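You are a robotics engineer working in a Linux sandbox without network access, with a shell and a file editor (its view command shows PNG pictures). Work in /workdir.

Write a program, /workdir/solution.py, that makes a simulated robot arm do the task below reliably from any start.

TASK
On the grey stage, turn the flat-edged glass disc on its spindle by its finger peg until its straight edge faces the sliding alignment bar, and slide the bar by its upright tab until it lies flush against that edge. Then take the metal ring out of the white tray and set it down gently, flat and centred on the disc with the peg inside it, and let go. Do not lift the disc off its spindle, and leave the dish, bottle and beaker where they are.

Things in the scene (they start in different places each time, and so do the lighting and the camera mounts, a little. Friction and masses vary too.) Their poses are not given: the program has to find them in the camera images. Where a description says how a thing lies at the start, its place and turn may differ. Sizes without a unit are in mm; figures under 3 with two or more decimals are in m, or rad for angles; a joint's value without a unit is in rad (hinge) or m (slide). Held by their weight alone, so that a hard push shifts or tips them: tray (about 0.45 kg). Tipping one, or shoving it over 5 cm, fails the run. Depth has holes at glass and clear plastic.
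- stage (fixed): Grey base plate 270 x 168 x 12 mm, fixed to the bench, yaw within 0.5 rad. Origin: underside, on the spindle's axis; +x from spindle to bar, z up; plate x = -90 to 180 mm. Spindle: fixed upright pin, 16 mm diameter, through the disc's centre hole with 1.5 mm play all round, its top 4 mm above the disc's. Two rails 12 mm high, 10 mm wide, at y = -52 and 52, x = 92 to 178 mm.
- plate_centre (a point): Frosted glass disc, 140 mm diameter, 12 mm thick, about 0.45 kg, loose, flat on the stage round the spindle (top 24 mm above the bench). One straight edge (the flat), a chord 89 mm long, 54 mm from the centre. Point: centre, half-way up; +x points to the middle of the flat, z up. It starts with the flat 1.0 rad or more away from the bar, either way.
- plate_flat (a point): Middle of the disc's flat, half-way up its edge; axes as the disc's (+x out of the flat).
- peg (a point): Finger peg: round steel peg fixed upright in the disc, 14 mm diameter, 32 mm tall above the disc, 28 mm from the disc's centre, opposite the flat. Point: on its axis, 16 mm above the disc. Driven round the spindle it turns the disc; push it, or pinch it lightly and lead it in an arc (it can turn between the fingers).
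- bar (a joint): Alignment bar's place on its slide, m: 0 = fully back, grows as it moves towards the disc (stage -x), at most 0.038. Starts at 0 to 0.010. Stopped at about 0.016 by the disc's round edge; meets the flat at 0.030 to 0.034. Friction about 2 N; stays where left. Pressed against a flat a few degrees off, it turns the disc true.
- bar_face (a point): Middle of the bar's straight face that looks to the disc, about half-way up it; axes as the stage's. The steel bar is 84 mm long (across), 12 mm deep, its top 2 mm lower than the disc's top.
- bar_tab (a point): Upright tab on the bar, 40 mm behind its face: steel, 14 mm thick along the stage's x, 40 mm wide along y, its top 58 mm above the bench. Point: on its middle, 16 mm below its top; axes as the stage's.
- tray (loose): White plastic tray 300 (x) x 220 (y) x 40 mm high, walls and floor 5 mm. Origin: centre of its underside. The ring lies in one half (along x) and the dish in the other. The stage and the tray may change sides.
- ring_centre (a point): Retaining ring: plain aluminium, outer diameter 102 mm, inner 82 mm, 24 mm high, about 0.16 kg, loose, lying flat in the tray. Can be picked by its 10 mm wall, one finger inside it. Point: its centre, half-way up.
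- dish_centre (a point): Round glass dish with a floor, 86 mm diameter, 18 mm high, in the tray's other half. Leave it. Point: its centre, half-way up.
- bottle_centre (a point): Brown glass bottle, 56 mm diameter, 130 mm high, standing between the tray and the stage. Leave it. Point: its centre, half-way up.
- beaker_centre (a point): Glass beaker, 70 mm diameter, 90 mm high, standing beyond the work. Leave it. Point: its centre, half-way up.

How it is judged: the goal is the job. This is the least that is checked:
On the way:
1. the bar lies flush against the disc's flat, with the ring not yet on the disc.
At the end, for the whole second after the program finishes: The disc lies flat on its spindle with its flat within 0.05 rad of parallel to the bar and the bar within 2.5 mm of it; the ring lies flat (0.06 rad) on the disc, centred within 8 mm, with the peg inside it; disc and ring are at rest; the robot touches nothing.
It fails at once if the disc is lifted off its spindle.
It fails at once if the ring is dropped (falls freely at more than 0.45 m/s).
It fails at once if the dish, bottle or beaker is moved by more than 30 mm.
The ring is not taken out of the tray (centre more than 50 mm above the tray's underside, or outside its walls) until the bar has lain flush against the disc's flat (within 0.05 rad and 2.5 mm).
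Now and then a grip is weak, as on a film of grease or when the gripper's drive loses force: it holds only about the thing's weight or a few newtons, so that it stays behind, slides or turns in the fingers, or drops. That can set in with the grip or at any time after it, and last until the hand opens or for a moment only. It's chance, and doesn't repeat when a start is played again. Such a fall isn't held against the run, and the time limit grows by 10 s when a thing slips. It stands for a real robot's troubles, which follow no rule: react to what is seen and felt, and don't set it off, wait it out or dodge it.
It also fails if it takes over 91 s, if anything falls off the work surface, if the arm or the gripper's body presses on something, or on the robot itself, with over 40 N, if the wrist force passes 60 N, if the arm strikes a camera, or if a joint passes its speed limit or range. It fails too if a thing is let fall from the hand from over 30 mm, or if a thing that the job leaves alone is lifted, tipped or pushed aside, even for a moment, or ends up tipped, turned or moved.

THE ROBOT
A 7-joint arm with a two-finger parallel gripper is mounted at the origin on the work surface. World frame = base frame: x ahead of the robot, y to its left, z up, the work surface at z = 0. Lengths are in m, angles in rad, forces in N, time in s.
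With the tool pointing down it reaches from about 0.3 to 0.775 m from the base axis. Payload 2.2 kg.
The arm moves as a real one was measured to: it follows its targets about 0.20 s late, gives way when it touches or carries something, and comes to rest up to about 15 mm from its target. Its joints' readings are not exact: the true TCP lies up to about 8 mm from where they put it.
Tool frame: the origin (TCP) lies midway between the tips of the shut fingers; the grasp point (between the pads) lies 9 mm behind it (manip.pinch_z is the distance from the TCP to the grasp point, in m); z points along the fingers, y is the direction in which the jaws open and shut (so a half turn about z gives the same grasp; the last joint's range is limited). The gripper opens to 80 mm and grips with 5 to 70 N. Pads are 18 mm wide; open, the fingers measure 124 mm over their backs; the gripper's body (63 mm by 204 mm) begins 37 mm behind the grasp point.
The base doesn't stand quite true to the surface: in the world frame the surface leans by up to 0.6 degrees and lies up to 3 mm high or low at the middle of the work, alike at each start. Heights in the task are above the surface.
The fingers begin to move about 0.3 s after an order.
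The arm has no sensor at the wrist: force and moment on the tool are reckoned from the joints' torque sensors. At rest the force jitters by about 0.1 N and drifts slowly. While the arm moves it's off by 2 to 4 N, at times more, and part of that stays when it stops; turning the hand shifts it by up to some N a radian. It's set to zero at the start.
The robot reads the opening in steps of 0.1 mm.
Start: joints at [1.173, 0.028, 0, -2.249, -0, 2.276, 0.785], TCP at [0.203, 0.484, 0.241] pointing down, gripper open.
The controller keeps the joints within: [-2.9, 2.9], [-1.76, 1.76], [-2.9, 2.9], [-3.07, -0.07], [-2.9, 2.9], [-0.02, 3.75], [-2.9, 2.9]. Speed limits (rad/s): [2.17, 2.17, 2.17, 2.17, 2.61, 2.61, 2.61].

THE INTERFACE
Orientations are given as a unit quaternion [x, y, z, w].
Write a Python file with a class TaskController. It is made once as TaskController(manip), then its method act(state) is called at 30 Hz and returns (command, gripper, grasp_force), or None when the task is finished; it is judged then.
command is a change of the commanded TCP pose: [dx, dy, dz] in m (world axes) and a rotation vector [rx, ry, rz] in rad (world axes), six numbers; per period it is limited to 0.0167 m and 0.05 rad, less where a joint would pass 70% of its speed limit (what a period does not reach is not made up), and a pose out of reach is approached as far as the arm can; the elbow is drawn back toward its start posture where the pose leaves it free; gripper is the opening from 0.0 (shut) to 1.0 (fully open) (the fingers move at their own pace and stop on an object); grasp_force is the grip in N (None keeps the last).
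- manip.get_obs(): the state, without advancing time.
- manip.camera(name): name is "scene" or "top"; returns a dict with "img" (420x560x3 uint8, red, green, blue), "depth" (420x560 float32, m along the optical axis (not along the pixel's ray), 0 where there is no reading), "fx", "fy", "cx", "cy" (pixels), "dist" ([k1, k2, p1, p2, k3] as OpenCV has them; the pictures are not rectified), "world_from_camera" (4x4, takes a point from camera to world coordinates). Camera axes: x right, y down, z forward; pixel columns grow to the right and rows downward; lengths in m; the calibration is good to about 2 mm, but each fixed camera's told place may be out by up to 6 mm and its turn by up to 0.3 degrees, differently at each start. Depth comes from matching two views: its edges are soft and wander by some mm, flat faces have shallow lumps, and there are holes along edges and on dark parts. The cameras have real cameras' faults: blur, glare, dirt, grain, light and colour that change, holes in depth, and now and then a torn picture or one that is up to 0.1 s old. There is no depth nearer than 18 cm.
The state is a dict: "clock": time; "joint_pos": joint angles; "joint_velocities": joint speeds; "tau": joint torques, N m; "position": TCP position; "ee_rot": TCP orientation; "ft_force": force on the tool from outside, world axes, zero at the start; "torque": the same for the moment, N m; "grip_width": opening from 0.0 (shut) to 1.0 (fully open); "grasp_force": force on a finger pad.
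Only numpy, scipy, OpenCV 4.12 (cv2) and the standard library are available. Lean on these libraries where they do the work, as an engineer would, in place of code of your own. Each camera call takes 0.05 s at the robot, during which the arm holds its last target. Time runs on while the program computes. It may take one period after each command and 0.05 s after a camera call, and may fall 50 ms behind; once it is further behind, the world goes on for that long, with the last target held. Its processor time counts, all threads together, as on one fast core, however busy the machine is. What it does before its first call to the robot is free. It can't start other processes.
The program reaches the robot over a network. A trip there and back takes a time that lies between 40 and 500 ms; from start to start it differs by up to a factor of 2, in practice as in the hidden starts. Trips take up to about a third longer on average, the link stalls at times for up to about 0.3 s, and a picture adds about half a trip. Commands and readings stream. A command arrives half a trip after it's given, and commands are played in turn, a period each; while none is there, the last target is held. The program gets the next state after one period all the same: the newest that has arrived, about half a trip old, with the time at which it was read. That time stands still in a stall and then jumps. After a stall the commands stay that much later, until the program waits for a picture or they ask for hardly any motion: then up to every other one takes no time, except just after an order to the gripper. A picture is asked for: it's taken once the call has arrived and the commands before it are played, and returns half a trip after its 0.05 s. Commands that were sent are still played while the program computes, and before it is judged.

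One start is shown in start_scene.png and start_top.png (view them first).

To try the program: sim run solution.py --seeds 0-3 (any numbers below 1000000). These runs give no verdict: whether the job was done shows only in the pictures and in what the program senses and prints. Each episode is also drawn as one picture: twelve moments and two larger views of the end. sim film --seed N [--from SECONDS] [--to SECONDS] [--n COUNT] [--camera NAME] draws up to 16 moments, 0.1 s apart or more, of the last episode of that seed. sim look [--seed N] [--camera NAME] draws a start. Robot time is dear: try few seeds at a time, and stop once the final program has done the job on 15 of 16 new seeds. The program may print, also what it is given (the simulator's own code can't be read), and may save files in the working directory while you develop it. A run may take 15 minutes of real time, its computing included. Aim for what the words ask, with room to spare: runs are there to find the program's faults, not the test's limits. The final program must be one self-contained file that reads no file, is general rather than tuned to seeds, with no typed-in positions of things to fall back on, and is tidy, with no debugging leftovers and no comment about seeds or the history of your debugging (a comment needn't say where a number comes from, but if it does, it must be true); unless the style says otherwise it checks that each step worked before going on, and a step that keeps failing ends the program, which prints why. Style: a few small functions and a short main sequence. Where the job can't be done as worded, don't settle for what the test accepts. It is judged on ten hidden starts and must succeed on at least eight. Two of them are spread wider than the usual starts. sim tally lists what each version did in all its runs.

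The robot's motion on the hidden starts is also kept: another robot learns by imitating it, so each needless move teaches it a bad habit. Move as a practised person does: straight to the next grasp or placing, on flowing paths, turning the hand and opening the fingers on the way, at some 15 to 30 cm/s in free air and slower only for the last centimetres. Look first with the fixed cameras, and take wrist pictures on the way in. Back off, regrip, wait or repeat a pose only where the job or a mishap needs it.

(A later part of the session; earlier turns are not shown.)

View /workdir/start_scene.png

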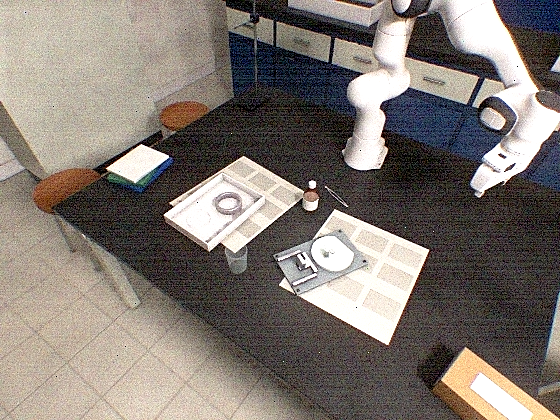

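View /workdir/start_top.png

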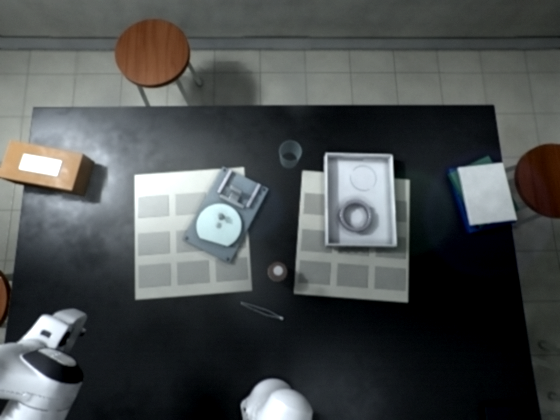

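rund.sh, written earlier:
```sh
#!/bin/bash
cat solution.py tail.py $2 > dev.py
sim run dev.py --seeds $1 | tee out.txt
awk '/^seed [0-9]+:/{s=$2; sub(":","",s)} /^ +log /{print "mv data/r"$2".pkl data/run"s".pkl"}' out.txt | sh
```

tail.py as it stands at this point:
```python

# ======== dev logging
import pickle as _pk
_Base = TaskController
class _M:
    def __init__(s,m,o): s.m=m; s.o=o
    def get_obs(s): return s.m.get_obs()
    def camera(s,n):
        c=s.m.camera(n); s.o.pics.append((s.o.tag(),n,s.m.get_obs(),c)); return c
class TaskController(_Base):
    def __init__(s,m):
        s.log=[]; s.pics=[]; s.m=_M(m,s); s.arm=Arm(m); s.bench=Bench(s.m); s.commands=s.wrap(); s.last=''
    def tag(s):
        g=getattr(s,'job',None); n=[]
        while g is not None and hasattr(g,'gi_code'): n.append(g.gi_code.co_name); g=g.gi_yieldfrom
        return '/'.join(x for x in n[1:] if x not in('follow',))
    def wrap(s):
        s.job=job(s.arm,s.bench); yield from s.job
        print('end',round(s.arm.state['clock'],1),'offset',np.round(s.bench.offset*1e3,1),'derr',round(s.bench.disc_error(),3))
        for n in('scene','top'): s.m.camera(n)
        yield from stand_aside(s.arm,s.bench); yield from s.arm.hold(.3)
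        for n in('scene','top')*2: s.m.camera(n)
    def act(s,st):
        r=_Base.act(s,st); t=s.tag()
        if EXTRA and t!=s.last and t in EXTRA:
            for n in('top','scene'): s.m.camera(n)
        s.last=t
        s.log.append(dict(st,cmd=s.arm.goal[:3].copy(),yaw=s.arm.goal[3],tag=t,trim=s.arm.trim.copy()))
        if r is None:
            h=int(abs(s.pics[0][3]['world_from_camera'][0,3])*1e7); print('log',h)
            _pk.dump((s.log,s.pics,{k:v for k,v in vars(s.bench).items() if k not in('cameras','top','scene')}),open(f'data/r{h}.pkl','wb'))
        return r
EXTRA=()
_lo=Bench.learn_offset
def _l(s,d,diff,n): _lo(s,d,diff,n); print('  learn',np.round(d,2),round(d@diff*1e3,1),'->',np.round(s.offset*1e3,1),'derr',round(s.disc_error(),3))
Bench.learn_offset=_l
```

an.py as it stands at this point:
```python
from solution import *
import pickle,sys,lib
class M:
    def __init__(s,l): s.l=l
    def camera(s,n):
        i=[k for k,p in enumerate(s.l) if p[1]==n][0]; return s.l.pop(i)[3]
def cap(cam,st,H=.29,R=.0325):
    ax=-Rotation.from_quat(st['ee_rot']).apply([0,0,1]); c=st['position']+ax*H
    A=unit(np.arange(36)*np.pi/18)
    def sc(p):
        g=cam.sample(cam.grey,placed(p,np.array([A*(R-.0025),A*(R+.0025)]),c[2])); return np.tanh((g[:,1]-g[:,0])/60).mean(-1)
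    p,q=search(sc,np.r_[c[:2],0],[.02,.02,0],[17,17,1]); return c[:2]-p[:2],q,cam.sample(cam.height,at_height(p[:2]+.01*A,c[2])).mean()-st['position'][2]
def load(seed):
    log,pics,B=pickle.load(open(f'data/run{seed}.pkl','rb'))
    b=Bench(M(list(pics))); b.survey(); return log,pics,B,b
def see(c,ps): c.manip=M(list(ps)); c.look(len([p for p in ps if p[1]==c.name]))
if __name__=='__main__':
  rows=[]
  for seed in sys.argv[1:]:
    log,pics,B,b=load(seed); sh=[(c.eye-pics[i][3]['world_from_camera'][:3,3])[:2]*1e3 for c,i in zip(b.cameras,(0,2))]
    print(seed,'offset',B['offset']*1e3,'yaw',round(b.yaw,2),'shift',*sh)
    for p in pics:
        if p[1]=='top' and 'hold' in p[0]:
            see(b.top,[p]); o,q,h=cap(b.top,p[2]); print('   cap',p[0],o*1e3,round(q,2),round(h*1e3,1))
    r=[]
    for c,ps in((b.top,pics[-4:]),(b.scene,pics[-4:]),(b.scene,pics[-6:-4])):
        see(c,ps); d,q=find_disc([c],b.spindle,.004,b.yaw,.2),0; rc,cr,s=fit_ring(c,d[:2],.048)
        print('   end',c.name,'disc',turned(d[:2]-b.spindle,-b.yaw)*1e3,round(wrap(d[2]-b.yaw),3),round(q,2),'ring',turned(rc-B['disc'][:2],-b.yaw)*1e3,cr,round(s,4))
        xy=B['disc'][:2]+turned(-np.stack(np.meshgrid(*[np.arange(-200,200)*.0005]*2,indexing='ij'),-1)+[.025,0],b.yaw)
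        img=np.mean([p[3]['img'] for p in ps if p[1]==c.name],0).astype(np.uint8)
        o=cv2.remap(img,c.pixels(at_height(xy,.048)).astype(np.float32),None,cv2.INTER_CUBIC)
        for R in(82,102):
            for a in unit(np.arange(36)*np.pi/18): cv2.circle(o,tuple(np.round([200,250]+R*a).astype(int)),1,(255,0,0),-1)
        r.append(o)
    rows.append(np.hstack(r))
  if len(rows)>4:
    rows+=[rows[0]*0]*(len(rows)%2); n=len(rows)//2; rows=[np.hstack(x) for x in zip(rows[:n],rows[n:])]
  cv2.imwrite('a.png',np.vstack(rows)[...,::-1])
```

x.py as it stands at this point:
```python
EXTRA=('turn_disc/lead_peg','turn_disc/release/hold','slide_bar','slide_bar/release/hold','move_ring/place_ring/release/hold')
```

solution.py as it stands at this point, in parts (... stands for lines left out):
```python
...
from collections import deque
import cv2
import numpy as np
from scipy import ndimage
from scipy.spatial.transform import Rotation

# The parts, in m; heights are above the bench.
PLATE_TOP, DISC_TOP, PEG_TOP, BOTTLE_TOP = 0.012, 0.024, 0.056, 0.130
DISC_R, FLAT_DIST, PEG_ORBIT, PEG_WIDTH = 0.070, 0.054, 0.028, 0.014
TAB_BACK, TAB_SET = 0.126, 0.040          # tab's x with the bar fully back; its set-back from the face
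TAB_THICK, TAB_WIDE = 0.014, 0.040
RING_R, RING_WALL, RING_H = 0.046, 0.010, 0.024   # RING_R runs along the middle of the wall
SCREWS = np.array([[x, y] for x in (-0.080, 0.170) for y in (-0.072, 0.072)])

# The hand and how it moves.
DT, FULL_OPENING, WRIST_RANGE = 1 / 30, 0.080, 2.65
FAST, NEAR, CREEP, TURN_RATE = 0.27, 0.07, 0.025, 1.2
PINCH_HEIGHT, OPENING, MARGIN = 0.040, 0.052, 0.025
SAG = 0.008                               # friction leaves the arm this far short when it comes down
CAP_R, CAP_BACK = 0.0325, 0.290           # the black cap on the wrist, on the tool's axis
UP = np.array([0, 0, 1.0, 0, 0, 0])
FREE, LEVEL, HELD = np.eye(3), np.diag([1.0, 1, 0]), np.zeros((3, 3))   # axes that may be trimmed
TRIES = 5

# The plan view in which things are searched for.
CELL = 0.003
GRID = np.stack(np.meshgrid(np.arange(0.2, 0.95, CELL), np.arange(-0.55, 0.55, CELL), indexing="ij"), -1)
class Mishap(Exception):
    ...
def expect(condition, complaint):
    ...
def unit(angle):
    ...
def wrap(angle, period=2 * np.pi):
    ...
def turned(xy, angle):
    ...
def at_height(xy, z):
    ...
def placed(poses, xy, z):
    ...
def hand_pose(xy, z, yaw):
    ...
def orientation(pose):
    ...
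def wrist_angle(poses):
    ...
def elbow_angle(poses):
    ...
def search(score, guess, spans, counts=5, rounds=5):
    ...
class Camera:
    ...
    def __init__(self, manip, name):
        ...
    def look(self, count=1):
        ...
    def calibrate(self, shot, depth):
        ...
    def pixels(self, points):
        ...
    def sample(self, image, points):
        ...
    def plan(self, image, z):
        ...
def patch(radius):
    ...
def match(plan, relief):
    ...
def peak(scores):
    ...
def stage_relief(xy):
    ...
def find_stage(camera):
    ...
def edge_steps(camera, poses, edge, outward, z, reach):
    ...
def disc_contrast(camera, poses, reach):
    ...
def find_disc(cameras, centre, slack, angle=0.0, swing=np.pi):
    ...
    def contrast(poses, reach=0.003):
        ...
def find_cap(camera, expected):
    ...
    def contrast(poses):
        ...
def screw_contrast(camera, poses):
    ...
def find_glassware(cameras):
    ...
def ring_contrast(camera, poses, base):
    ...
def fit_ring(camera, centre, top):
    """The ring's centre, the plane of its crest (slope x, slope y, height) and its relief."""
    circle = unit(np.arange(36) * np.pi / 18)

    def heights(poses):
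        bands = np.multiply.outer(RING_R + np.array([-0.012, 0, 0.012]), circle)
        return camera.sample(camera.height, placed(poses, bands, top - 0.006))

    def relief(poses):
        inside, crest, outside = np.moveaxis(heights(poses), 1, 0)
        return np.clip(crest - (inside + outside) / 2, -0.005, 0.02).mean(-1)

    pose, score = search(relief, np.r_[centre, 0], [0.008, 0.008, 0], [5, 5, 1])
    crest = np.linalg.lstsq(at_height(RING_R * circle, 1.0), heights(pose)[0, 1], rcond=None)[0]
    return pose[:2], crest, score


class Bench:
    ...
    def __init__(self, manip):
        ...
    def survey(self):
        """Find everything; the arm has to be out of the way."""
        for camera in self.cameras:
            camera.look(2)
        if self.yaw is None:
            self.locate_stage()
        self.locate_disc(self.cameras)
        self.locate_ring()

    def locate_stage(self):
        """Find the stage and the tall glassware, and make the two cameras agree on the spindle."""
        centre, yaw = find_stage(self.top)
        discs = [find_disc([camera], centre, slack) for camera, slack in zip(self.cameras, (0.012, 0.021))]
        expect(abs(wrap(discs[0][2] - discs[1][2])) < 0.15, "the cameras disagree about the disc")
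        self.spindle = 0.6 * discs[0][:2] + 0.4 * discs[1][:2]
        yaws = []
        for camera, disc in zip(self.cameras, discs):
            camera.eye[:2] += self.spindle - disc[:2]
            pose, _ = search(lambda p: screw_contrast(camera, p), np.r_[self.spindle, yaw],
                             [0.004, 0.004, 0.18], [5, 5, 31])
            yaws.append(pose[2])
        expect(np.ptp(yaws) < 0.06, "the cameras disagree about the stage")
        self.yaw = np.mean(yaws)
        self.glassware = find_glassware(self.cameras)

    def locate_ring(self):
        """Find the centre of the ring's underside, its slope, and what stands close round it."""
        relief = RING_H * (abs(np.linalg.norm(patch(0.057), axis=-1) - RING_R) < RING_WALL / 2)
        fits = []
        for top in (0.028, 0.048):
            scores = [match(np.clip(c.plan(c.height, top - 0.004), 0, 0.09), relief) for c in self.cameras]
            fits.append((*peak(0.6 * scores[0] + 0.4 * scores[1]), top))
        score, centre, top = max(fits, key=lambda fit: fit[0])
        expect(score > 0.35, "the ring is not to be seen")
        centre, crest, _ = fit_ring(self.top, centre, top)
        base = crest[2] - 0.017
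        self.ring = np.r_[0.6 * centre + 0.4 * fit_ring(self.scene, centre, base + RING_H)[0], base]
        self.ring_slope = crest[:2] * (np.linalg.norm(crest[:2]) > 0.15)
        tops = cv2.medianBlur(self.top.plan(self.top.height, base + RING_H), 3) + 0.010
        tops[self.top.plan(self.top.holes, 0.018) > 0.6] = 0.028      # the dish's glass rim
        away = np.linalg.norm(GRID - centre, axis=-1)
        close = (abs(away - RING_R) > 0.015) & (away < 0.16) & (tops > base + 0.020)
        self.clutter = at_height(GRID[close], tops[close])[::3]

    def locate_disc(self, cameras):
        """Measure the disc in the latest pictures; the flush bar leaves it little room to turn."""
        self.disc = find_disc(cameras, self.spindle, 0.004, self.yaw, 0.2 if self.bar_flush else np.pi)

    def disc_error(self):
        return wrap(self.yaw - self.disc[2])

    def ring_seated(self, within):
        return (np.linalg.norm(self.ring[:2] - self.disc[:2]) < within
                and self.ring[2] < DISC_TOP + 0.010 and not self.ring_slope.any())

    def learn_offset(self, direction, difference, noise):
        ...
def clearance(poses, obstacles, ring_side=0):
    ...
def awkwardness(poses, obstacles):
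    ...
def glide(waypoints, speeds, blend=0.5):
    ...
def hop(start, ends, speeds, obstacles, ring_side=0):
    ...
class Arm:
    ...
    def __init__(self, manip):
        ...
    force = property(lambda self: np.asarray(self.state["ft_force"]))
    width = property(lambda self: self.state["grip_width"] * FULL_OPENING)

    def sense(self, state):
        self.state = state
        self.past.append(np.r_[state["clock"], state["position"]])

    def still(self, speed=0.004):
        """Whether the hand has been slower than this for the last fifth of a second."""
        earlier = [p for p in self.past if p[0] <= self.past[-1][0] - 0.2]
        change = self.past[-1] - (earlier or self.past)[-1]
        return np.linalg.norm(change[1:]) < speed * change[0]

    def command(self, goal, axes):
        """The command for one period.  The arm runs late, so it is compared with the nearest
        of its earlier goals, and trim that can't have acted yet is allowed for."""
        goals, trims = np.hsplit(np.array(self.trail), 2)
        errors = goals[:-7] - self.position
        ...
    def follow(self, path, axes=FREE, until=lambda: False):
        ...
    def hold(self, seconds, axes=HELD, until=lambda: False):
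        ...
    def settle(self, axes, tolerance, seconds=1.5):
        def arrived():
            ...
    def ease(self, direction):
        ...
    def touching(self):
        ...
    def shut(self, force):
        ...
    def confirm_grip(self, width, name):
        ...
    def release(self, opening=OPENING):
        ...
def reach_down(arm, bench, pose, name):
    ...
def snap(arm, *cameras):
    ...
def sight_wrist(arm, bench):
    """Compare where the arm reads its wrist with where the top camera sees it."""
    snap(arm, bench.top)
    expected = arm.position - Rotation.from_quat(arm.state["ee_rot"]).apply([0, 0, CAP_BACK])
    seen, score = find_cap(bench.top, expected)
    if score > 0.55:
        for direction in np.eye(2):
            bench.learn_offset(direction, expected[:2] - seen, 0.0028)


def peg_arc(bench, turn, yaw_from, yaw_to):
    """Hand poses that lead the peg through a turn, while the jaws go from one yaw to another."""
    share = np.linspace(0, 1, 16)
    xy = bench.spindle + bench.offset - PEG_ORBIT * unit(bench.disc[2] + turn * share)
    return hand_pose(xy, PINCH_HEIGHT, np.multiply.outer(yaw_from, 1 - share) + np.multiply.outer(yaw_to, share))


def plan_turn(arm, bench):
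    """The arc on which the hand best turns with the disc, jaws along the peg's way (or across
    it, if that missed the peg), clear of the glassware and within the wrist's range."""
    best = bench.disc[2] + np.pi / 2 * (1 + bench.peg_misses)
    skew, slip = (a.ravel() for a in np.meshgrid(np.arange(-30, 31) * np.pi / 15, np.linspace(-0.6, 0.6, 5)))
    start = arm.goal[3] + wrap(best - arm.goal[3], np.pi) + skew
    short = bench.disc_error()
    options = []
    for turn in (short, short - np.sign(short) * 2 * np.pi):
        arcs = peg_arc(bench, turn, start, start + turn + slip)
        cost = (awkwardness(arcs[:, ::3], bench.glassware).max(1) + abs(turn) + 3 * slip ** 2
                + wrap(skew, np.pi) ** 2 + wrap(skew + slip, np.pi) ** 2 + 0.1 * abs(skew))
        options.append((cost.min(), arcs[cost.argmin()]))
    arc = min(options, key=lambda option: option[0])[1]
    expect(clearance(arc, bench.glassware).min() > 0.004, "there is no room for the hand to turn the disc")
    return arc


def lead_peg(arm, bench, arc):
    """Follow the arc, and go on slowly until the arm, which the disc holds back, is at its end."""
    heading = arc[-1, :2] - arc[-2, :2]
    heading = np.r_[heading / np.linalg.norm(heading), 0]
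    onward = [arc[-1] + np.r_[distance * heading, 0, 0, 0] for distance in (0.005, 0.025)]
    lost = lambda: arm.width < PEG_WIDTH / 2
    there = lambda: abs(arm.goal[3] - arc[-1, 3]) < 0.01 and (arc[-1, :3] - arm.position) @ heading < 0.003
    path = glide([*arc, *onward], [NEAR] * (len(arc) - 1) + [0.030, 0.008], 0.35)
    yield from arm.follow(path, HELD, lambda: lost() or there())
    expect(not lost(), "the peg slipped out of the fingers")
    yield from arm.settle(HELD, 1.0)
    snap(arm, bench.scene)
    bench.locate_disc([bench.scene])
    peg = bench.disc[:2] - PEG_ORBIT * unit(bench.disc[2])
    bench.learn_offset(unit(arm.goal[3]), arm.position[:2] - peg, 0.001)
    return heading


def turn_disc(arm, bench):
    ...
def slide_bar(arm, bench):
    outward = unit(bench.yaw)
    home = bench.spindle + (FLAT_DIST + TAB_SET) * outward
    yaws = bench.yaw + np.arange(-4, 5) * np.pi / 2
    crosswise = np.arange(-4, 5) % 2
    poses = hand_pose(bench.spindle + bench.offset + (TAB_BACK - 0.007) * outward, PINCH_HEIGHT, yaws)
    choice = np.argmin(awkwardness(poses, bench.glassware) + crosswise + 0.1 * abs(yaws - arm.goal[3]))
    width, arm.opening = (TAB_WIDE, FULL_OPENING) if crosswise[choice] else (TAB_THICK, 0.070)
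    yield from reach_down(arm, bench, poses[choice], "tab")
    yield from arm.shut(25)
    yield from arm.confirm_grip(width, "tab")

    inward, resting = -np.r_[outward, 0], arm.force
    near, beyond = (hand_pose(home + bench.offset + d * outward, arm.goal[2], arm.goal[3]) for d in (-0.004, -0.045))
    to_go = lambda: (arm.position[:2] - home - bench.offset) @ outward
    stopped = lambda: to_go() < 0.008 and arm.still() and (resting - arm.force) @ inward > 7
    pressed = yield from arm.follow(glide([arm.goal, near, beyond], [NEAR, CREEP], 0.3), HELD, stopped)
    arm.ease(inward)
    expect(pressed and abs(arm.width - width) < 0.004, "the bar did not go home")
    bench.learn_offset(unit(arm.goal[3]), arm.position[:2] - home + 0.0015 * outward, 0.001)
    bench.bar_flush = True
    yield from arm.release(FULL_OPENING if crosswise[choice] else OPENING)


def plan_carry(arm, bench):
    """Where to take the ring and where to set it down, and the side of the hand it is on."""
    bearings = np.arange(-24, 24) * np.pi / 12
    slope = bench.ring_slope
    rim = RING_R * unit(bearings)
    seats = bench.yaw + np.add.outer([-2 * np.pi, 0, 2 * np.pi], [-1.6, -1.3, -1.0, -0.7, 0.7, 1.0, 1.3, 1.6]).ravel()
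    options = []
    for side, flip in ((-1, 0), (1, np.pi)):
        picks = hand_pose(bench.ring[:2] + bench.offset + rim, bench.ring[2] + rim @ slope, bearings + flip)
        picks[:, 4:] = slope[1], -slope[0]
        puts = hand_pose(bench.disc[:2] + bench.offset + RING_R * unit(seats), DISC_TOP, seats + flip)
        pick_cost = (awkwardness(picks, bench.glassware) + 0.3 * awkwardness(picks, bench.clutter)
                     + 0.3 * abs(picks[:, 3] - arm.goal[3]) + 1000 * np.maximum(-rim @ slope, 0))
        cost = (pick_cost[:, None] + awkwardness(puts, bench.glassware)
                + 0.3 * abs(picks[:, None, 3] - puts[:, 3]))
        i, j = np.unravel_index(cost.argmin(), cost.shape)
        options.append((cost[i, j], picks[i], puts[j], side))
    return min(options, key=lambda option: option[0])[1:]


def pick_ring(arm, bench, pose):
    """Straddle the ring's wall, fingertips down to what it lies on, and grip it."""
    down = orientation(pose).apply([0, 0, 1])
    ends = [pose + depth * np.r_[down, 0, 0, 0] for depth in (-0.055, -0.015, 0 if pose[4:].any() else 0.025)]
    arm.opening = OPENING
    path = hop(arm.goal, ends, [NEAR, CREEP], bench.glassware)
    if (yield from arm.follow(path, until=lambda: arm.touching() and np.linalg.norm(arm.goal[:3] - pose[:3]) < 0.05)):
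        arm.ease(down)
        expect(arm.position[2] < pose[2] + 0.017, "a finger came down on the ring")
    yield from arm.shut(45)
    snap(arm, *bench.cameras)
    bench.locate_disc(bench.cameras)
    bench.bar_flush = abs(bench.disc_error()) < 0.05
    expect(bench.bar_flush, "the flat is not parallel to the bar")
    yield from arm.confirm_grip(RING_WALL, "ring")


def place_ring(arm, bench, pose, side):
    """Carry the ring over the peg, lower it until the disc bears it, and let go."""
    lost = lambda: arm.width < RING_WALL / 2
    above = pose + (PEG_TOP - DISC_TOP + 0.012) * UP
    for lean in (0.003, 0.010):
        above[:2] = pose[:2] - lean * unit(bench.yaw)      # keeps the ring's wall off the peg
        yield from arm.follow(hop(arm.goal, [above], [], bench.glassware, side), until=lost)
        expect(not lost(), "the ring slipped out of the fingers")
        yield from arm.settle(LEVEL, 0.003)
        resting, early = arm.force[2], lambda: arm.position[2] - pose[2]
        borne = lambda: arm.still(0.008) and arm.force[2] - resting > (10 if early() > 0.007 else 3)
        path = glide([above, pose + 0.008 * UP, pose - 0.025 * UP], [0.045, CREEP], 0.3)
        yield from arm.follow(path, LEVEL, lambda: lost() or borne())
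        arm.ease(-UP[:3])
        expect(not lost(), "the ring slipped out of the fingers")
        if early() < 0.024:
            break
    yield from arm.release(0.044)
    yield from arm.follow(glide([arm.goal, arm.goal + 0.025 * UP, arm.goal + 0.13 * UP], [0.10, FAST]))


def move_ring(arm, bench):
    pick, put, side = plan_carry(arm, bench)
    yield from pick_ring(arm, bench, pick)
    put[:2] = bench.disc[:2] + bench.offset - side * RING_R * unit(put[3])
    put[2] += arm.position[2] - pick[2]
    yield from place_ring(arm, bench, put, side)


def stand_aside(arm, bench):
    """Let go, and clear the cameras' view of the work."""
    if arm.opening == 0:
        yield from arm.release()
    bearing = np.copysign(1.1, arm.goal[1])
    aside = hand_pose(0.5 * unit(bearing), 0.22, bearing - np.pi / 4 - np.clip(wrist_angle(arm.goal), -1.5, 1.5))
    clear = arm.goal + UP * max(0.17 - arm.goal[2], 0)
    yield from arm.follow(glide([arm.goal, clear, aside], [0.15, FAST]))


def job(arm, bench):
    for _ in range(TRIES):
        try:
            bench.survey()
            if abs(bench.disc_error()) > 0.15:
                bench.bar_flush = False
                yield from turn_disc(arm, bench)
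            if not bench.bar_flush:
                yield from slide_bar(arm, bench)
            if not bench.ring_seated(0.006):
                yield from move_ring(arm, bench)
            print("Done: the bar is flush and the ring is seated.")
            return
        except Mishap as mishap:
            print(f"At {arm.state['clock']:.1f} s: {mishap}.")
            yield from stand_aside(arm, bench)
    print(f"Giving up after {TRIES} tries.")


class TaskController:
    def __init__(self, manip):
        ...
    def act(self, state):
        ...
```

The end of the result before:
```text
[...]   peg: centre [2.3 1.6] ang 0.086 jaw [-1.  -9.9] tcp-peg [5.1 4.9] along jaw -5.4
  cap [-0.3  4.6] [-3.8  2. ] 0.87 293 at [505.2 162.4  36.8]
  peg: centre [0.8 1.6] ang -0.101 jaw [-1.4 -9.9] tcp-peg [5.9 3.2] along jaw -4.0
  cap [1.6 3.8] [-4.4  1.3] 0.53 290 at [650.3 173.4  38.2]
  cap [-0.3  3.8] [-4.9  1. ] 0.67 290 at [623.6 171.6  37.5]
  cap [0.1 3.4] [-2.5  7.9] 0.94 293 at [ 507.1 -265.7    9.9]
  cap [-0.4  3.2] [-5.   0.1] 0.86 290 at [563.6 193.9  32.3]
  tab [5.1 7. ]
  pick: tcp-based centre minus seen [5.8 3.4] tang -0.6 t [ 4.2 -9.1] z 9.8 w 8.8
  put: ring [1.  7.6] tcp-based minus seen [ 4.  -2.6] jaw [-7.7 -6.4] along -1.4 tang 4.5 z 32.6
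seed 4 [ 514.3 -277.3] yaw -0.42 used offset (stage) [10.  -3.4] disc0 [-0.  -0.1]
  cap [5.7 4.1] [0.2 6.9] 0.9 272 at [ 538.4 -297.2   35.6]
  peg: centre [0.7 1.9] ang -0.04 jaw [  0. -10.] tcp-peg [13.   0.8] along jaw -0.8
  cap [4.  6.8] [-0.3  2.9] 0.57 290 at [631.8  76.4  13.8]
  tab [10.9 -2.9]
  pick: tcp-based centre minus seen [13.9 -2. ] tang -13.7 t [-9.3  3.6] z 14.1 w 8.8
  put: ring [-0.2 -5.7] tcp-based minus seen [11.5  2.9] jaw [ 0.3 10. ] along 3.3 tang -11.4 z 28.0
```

```bash
cd /workdir; python3 - <<'E'
s=open('solution.py').read()
def rep(a,b,new):
    global s
    i=s.index(a); j=s.index(b,i); s=s[:i]+new+s[j:]
def sub(a,b):
    global s
    assert a in s,a
    s=s.replace(a,b)
sub("MARGIN = 0.040,","MARGIN = 0.044,")
sub("DISC_R, FLAT_DIST, PEG_ORBIT, PEG_WIDTH = 0.070, 0.054, 0.028, 0.014","DISC_R, FLAT_DIST, PLAY, PEG_ORBIT, PEG_WIDTH = 0.070, 0.054, 0.0015, 0.028, 0.014")
sub("CAP_R, CAP_BACK = 0.0325, 0.290           # the black cap on the wrist, on the tool's axis","CAP_R, CAP_BACK, CAP_OUT = 0.0325, 0.290, 0.005   # the wrist's black cap: behind the TCP, and outward")
sub("    seen, score = find_cap","    expected[:2] += CAP_OUT * expected[:2] / np.hypot(*expected[:2])\n    seen, score = find_cap")
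# disc: angle only
sub("        self.locate_ring()\n","        self.locate_ring(self.cameras)\n")
sub("self.disc = find_disc(cameras, self.spindle, 0.004, self.yaw, 0.2 if self.bar_flush else np.pi)","self.flat = find_disc(cameras, self.spindle, 0.003, self.yaw, 0.1 if self.bar_flush else np.pi)[2]")
sub("Measure the disc in the latest pictures","Measure which way the flat faces")
s=s.replace("bench.disc[2]","bench.flat").replace("self.disc[2]","self.flat")
sub("        self.yaw = np.mean(yaws)\n","        self.yaw = np.mean(yaws)\n        self.seat = self.spindle - PLAY * unit(self.yaw)      # the disc's centre once the bar has pressed it\n")
sub("peg = bench.disc[:2] - PEG_ORBIT * unit(bench.flat)","peg = bench.spindle + PLAY * heading[:2] - PEG_ORBIT * unit(bench.flat)")
sub("arm.position[:2] - peg, 0.001)","arm.position[:2] - peg, 0.0015)")
sub("home = bench.spindle + (FLAT","home = bench.seat + (FLAT"); sub("home + 0.0015 * outward","home")
sub("hand_pose(bench.disc[:2] + bench.offset + RING_R","hand_pose(bench.seat + bench.offset + RING_R")
sub("    put[:2] = bench.disc[:2] + bench.offset - side * RING_R * unit(put[3])\n","")
rep("    def locate_ring","    def locate_disc",'''    def locate_ring(self, cameras):
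        """Find the centre of the ring's underside, and its slope."""
        relief = RING_H * (abs(np.linalg.norm(patch(0.057), axis=-1) - RING_R) < RING_WALL / 2)
        fits = []
        for top in (0.028, 0.048):
            scores = [match(np.clip(c.plan(c.height, top - 0.004), 0, 0.09), relief) for c in cameras]
            fits.append((*peak(np.mean(scores, 0)), top))
        score, centre, top = max(fits, key=lambda fit: fit[0])
        expect(score > 0.35, "the ring is not to be seen")
        fit = np.average([fit_ring(c, centre, top) for c in cameras], 0, [c.axes[2, 2] ** 2 for c in cameras])
        self.ring = np.r_[fit[:2], fit[4] - 0.017]           # blurred depth shows the crest lower than it is
        self.ring_slope = fit[2:4] * (np.linalg.norm(fit[2:4]) > 0.15)
        if self.ring_seated(0.015):
            self.ring[:2] = search(lambda poses: np.mean([ring_contrast(c, poses, DISC_TOP) for c in cameras], 0),
                                   np.r_[fit[:2], 0], [0.005, 0.005, 0], [7, 7, 1])[0][:2]

    def clutter(self):
        """Points (x, y, top) of what stands close round the ring."""
        tops = cv2.medianBlur(self.top.plan(self.top.height, self.ring[2] + RING_H), 3) + 0.010
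        tops[self.top.plan(self.top.holes, 0.018) > 0.6] = 0.028      # the dish's glass rim
        away = np.linalg.norm(GRID - self.ring[:2], axis=-1)
        close = (abs(away - RING_R) > 0.015) & (away < 0.16) & (tops > self.ring[2] + 0.020)
        return at_height(GRID[close], tops[close])[::2]

''')
sub("bench.clutter)","clutter)"); sub("    slope = bench.ring_slope\n","    slope, clutter = bench.ring_slope, bench.clutter()\n")
sub("self.ring[:2] - self.disc[:2]","self.ring[:2] - self.seat")
sub('''"""The ring's centre, the plane of its crest (slope x, slope y, height) and its relief."""''','''"""The ring's crest in the heights: (x, y, slope along x, slope along y, height)."""''')
sub("    pose, score = search(relief","    pose, _ = search(relief"); sub("return pose[:2], crest, score","return np.r_[pose[:2], crest]")
sub('''    def still(self, speed=0.004):
        """Whether the hand has been slower than this for the last fifth of a second."""
        earlier = [p for p in self.past if p[0] <= self.past[-1][0] - 0.2]
        change = self.past[-1] - (earlier or self.past)[-1]
        return np.linalg.norm(change[1:]) < speed * change[0]
''','''    def still(self, speed=0.004, axes=FREE, seconds=0.2):
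        """Whether the hand has lately been slower than this."""
        earlier = [p for p in self.past if p[0] <= self.past[-1][0] - seconds]
        change = self.past[-1] - (earlier or self.past)[-1]
        return np.linalg.norm(axes @ change[1:]) < speed * change[0]
''')
sub("    yield from arm.settle(HELD, 1.0)\n","    yield from arm.hold(0.3)\n    yield from arm.hold(1.0, until=arm.still)\n")
sub('''    yield from arm.shut(45)
''','''    yield from arm.shut(45)
    yield from arm.follow(glide([arm.goal, arm.goal - 0.009 * np.r_[down, 0, 0, 0]], NEAR, 0.1), HELD)
''')
sub('''fingertips down to what it lies on, and grip it."""''','''feel for what it lies on, and grip it with the fingertips just off that."""''')
rep("def place_ring","def stand_aside",'''def place_ring(arm, bench, pose, side):
    """Carry the ring over the peg, lower it until the disc bears it, and let go."""
    lost = lambda: arm.width < RING_WALL / 2
    height = lambda: arm.position[2] - pose[2]
    for lean in (0.004, 0.011):                  # towards the peg, to keep the ring's wall off it
        above = pose + np.r_[-lean * unit(bench.yaw), PEG_TOP - DISC_TOP, 0, 0, 0]
        ends = [above + 0.030 * UP, above, pose + 0.008 * UP, pose - 0.030 * UP]
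        path = hop(arm.goal, ends, [NEAR, 0.040, 0.020], bench.glassware, side)
        travel, descent = np.split(path, [np.flatnonzero(path[:, 2] > above[2])[-1]])
        yield from arm.follow(travel, until=lost)
        resting = arm.force[2]
        borne = lambda: (arm.still(0.008, FREE - LEVEL, 0.12)
                         and arm.force[2] - resting > (10 if height() > 0.009 else 2.5))
        yield from arm.follow(descent, LEVEL, lambda: lost() or borne())
        expect(not lost(), "the ring slipped out of the fingers")
        arm.ease(-UP[:3])
        if height() < 0.024:                     # any higher, it has met the top of the peg
            break
    yield from arm.release(0.044)


def move_ring(arm, bench):
    pick, put, side = plan_carry(arm, bench)
    yield from pick_ring(arm, bench, pick)
    yield from place_ring(arm, bench, put + (arm.position[2] - pick[2]) * UP, side)
    yield from arm.follow(glide([arm.goal, arm.goal + 0.025 * UP, arm.goal + 0.14 * UP], [0.10, FAST]))
    yield from arm.hold(0.2)
    snap(arm, bench.scene)
    bench.locate_ring([bench.scene])
    expect(bench.ring_seated(CENTRED), "the ring is not flat and centred on the disc")


''')
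sub("bench.ring_seated(0.006)","bench.ring_seated(CENTRED)")
sub("TRIES = 5","TRIES, CENTRED = 5, 0.0055")
open('solution.py','w').write(s)
t=open('tail.py').read().replace("'derr',round(s.bench.disc_error(),3))\n        for","'derr',round(s.bench.disc_error(),3),'ring',np.round(turned(s.bench.ring[:2]-s.bench.seat,-s.bench.yaw)*1e3,1),np.round(s.bench.ring[2],3))\n        for")
open('tail.py','w').write(t)
E
cat > an.py <<'E'
from solution import *
import pickle,sys
np.set_printoptions(precision=1,suppress=True,linewidth=170)
class M:
    def __init__(s,l): s.l=l
    def camera(s,n):
        i=[k for k,p in enumerate(s.l) if p[1]==n][0]; return s.l.pop(i)[3]
def load(seed):
    log,pics,B=pickle.load(open(f'data/run{seed}.pkl','rb'))
    b=Bench(M(list(pics))); b.survey(); return log,pics,B,b
def see(c,ps): c.manip=M(list(ps)); c.look(len([p for p in ps if p[1]==c.name]))
if __name__=='__main__':
  rows=[]
  for seed in sys.argv[1:]:
    log,pics,B,b=load(seed); S=lambda v:turned(v,-b.yaw)*1e3
    for c in b.cameras: see(c,pics[-4:])
    b.bar_flush=True; b.locate_ring(b.cameras); d=find_disc(b.cameras,b.spindle,.003,b.yaw,.1)
    L=[l for l in log if l['tag']=='move_ring/place_ring/release/hold']
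    P=[l for l in log if l['tag']=='move_ring/place_ring']
    print(seed,'sp',b.spindle*1e3,'ring',S(b.ring[:2]-b.seat),'z %.0f'%(b.ring[2]*1e3),'disc',S(d[:2]-b.seat),'%.3f'%wrap(d[2]-b.yaw),end=' ')
    if L: L=L[-1]; print('track',S(L['position'][:2]-L['cmd'][:2]),'jaw',S(unit(L['yaw']))/100,'w %.1f'%(P[0]['grip_width']*80),'dz %.1f'%((L['position'][2]-P[0]['position'][2])*1e3-19),'zgrip %.1f'%(P[0]['position'][2]*1e3))
    r=[]
    for c in b.cameras:
        xy=b.seat+turned(-np.stack(np.meshgrid(np.arange(-200,200)*.0005,np.arange(-160,160)*.0005,indexing='ij'),-1)+[.02,0],b.yaw)
        img=np.mean([p[3]['img'] for p in pics[-4:] if p[1]==c.name],0).astype(np.uint8)
        o=cv2.remap(img,c.pixels(at_height(xy,.048)).astype(np.float32),None,cv2.INTER_CUBIC)
        for R in(82,102):
            for a in unit(np.arange(24)*np.pi/12): cv2.circle(o,tuple(np.round([160,240]+R*a).astype(int)),1,(255,0,0),-1)
        cv2.putText(o,seed,(5,20),0,.7,(255,0,0),2); r.append(o)
    rows.append(np.hstack(r))
  rows+=[rows[0]*0]*(-len(rows)%3)
  cv2.imwrite('a.png',np.vstack([np.hstack(rows[k:k+3]) for k in range(0,len(rows),3)])[...,::-1])
E
./rund.sh 3,5,6,7,8,9; python3 an.py 3 5 6 7 8 9
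```

View /workdir/a.png

```text
seed 3: ran (36.88 s, 0.54 s of it while the program computed)
  peaks (forces smoothed over 0.04 s; joint_speed as a share of its limit): {'wrist_N': 13.69, 'joint_speed': 0.58}
  printed:
      learn [1. 0.] 4.5 -> [3.4 0. ] derr -2.849
      learn [0. 1.] 4.7 -> [3.4 3.5] derr -2.849
      learn [ 0.08 -1.  ] -3.2 -> [3.4 3.5] derr 0.068
      learn [-1.   -0.08] -5.1 -> [4.6 3.6] derr 0.068
    At 30.4 s: the ring is not to be seen.
    Done: the bar is flush and the ring is seated.
    end 32.6 offset [4.6 3.6] derr 0.003 ring [1.9 3. ] 0.025
    log 3291964
seed 5: stopped at 91.01 s: out of time (91.01 s, 0.63 s of it while the program computed)
  peaks (forces smoothed over 0.04 s; joint_speed as a share of its limit): {'wrist_N': 10.22, 'joint_speed': 0.59}
  printed:
      learn [1. 0.] 6.4 -> [4.9 0. ] derr -2.88
      learn [0. 1.] 6.4 -> [4.9 4.9] derr -2.88
      learn [-0.22 -0.98] -1.9 -> [4.3 2.1] derr 0.175
      learn [-0.04 -1.  ] -4.8 -> [3.9 3.2] derr 0.031
      learn [ 0.98 -0.22] 5.2 -> [5.6 3. ] derr 0.031
    At 24.2 s: the flat is not parallel to the bar.
      learn [ 0.98 -0.22] 5.2 -> [5.8 3. ] derr 0.069
    At 41.7 s: the flat is not parallel to the bar.
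      learn [ 0.98 -0.22] 5.2 -> [5.9 2.9] derr 0.069
    At 59.0 s: the flat is not parallel to the bar.
      learn [ 0.98 -0.22] 5.2 -> [5.9 2.9] derr 0.069
    At 76.5 s: the flat is not parallel to the bar.
      learn [ 0.98 -0.22] 5.2 -> [5.9 2.9] derr 0.069
seed 6: ran (35.44 s, 0.27 s of it while the program computed)
  peaks (forces smoothed over 0.04 s; joint_speed as a share of its limit): {'wrist_N': 12.71, 'joint_speed': 0.45}
  printed:
      learn [1. 0.] 5.6 -> [4.3 0. ] derr -1.035
      learn [0. 1.] 0.2 -> [4.3 0.1] derr -1.035
      learn [-0.12 -0.99] -1.2 -> [4.3 0.5] derr 0.0
      learn [-0.99  0.12] -4.6 -> [4.7 0.4] derr 0.0
    At 29.0 s: the ring is not flat and centred on the disc.
    Done: the bar is flush and the ring is seated.
    end 31.4 offset [4.7 0.4] derr 0.003 ring [2.4 1.1] 0.024
    log 3419375
seed 7: ran (70.73 s, 0.81 s of it while the program computed)
  peaks (forces smoothed over 0.04 s; joint_speed as a share of its limit): {'wrist_N': 12.46, 'joint_speed': 0.49}
  printed:
      learn [1. 0.] 10.0 -> [7.6 0. ] derr -2.079
      learn [0. 1.] 4.3 -> [7.6 3.3] derr -2.079
      learn [-0.27 -0.96] -4.9 -> [7.5 3.1] derr 0.031
      learn [ 0.96 -0.27] 8.7 -> [9.4 2.6] derr 0.031
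    At 29.9 s: the ring is not flat and centred on the disc.
    At 36.5 s: the flat is not parallel to the bar.
      learn [ 0.96 -0.27] 9.0 -> [9.7 2.5] derr 0.066
    At 51.4 s: the disc is not to be seen.
    At 64.8 s: the ring is not flat and centred on the disc.
    Done: the bar is flush and the ring is seated.
    end 66.6 offset [9.7 2.5] derr 0.081 ring [-1.5  3.8] 0.025
    log 3016741
seed 8: ran (39.18 s, 0.61 s of it while the program computed)
  peaks (forces smoothed over 0.04 s; joint_speed as a share of its limit): {'wrist_N': 10.63, 'joint_speed': 0.47}
  printed:
      learn [1. 0.] 3.1 -> [2.3 0. ] derr -1.773
      learn [0. 1.] 1.3 -> [2.3 1. ] derr -1.773
      learn [ 0.28 -0.96] 2.0 -> [ 2.8 -0.6] derr 0.168
      learn [ 0.44 -0.9 ] 0.4 -> [ 2.3 -0.2] derr -0.059
      learn [0.96 0.28] 2.8 -> [ 2.9 -0. ] derr -0.059
    At 33.1 s: the ring is not flat and centred on the disc.
    Done: the bar is flush and the ring is seated.
    end 35.3 offset [ 2.9 -0. ] derr -0.125 ring [ 3.4 -1. ] 0.023
    log 3367549
seed 9: stopped at 7.09 s: the program stopped with an error, or used up its computing time (7.09 s, 1.0 s of it while the program computed)
  peaks (forces smoothed over 0.04 s; joint_speed as a share of its limit): {'wrist_N': 1.02, 'joint_speed': 0.09}
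  printed:
    Traceback (most recent call last):
      File "/workdir/dev.py", line 741, in act
        r=_Base.act(s,st); t=s.tag()
      File "/workdir/dev.py", line 717, in act
        return next(self.commands, None)
      File "/workdir/dev.py", line 736, in wrap
        print('end',round(s.arm.state['clock'],1),'offset',np.round(s.bench.offset*1e3,1),'derr',round(s.bench.disc_error(),3),'ring',np.round(turned(s.bench.ring[:2]-s.bench.seat,-s.bench.yaw)*1e3,1),np.round(s.bench.ring[2],3))
                                                                                                       ~~~~~~~~~~~~~~~~~~^^
      File "/workdir/dev.py", line 344, in disc_error
        return wrap(self.yaw - self.flat)
                               ^^^^^^^^^
    AttributeError: 'Bench' object has no attribute 'flat'
    At 0.0 s: the disc is not to be seen.
    At 1.5 s: the cameras disagree about the disc.
    At 2.9 s: the cameras disagree about the disc.
    At 4.4 s: the cameras disagree about the disc.
    At 5.7 s: the cameras disagree about the disc.
    Giving up after 5 tries.
seed 3 drawn, picture: /workdir/pics/film_24_3.png
seed 5 drawn, picture: /workdir/pics/film_24_5.png
seed 6 drawn, picture: /workdir/pics/film_24_6.png
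seed 7 drawn, picture: /workdir/pics/film_24_7.png
seed 8 drawn, picture: /workdir/pics/film_24_8.png
seed 9 drawn, picture: /workdir/pics/film_24_9.png
6 run
3 sp [526.8 156.5] ring [1.8 3.3] z 24 disc [1.1 0.9] -0.003 track [ 2.7 -0.1] jaw [-7.6 -6.4] w 9.5 dz 3.4 zgrip 10.6
Traceback (most recent call last):
  File "/workdir/an.py", line 15, in <module>
    log,pics,B,b=load(seed); S=lambda v:turned(v,-b.yaw)*1e3
                 ~~~~^^^^^^
  File "/workdir/an.py", line 9, in load
    log,pics,B=pickle.load(open(f'data/run{seed}.pkl','rb'))
                           ~~~~^^^^^^^^^^^^^^^^^^^^^^^^^^^^
FileNotFoundError: [Errno 2] No such file or directory: 'data/run5.pkl'
```

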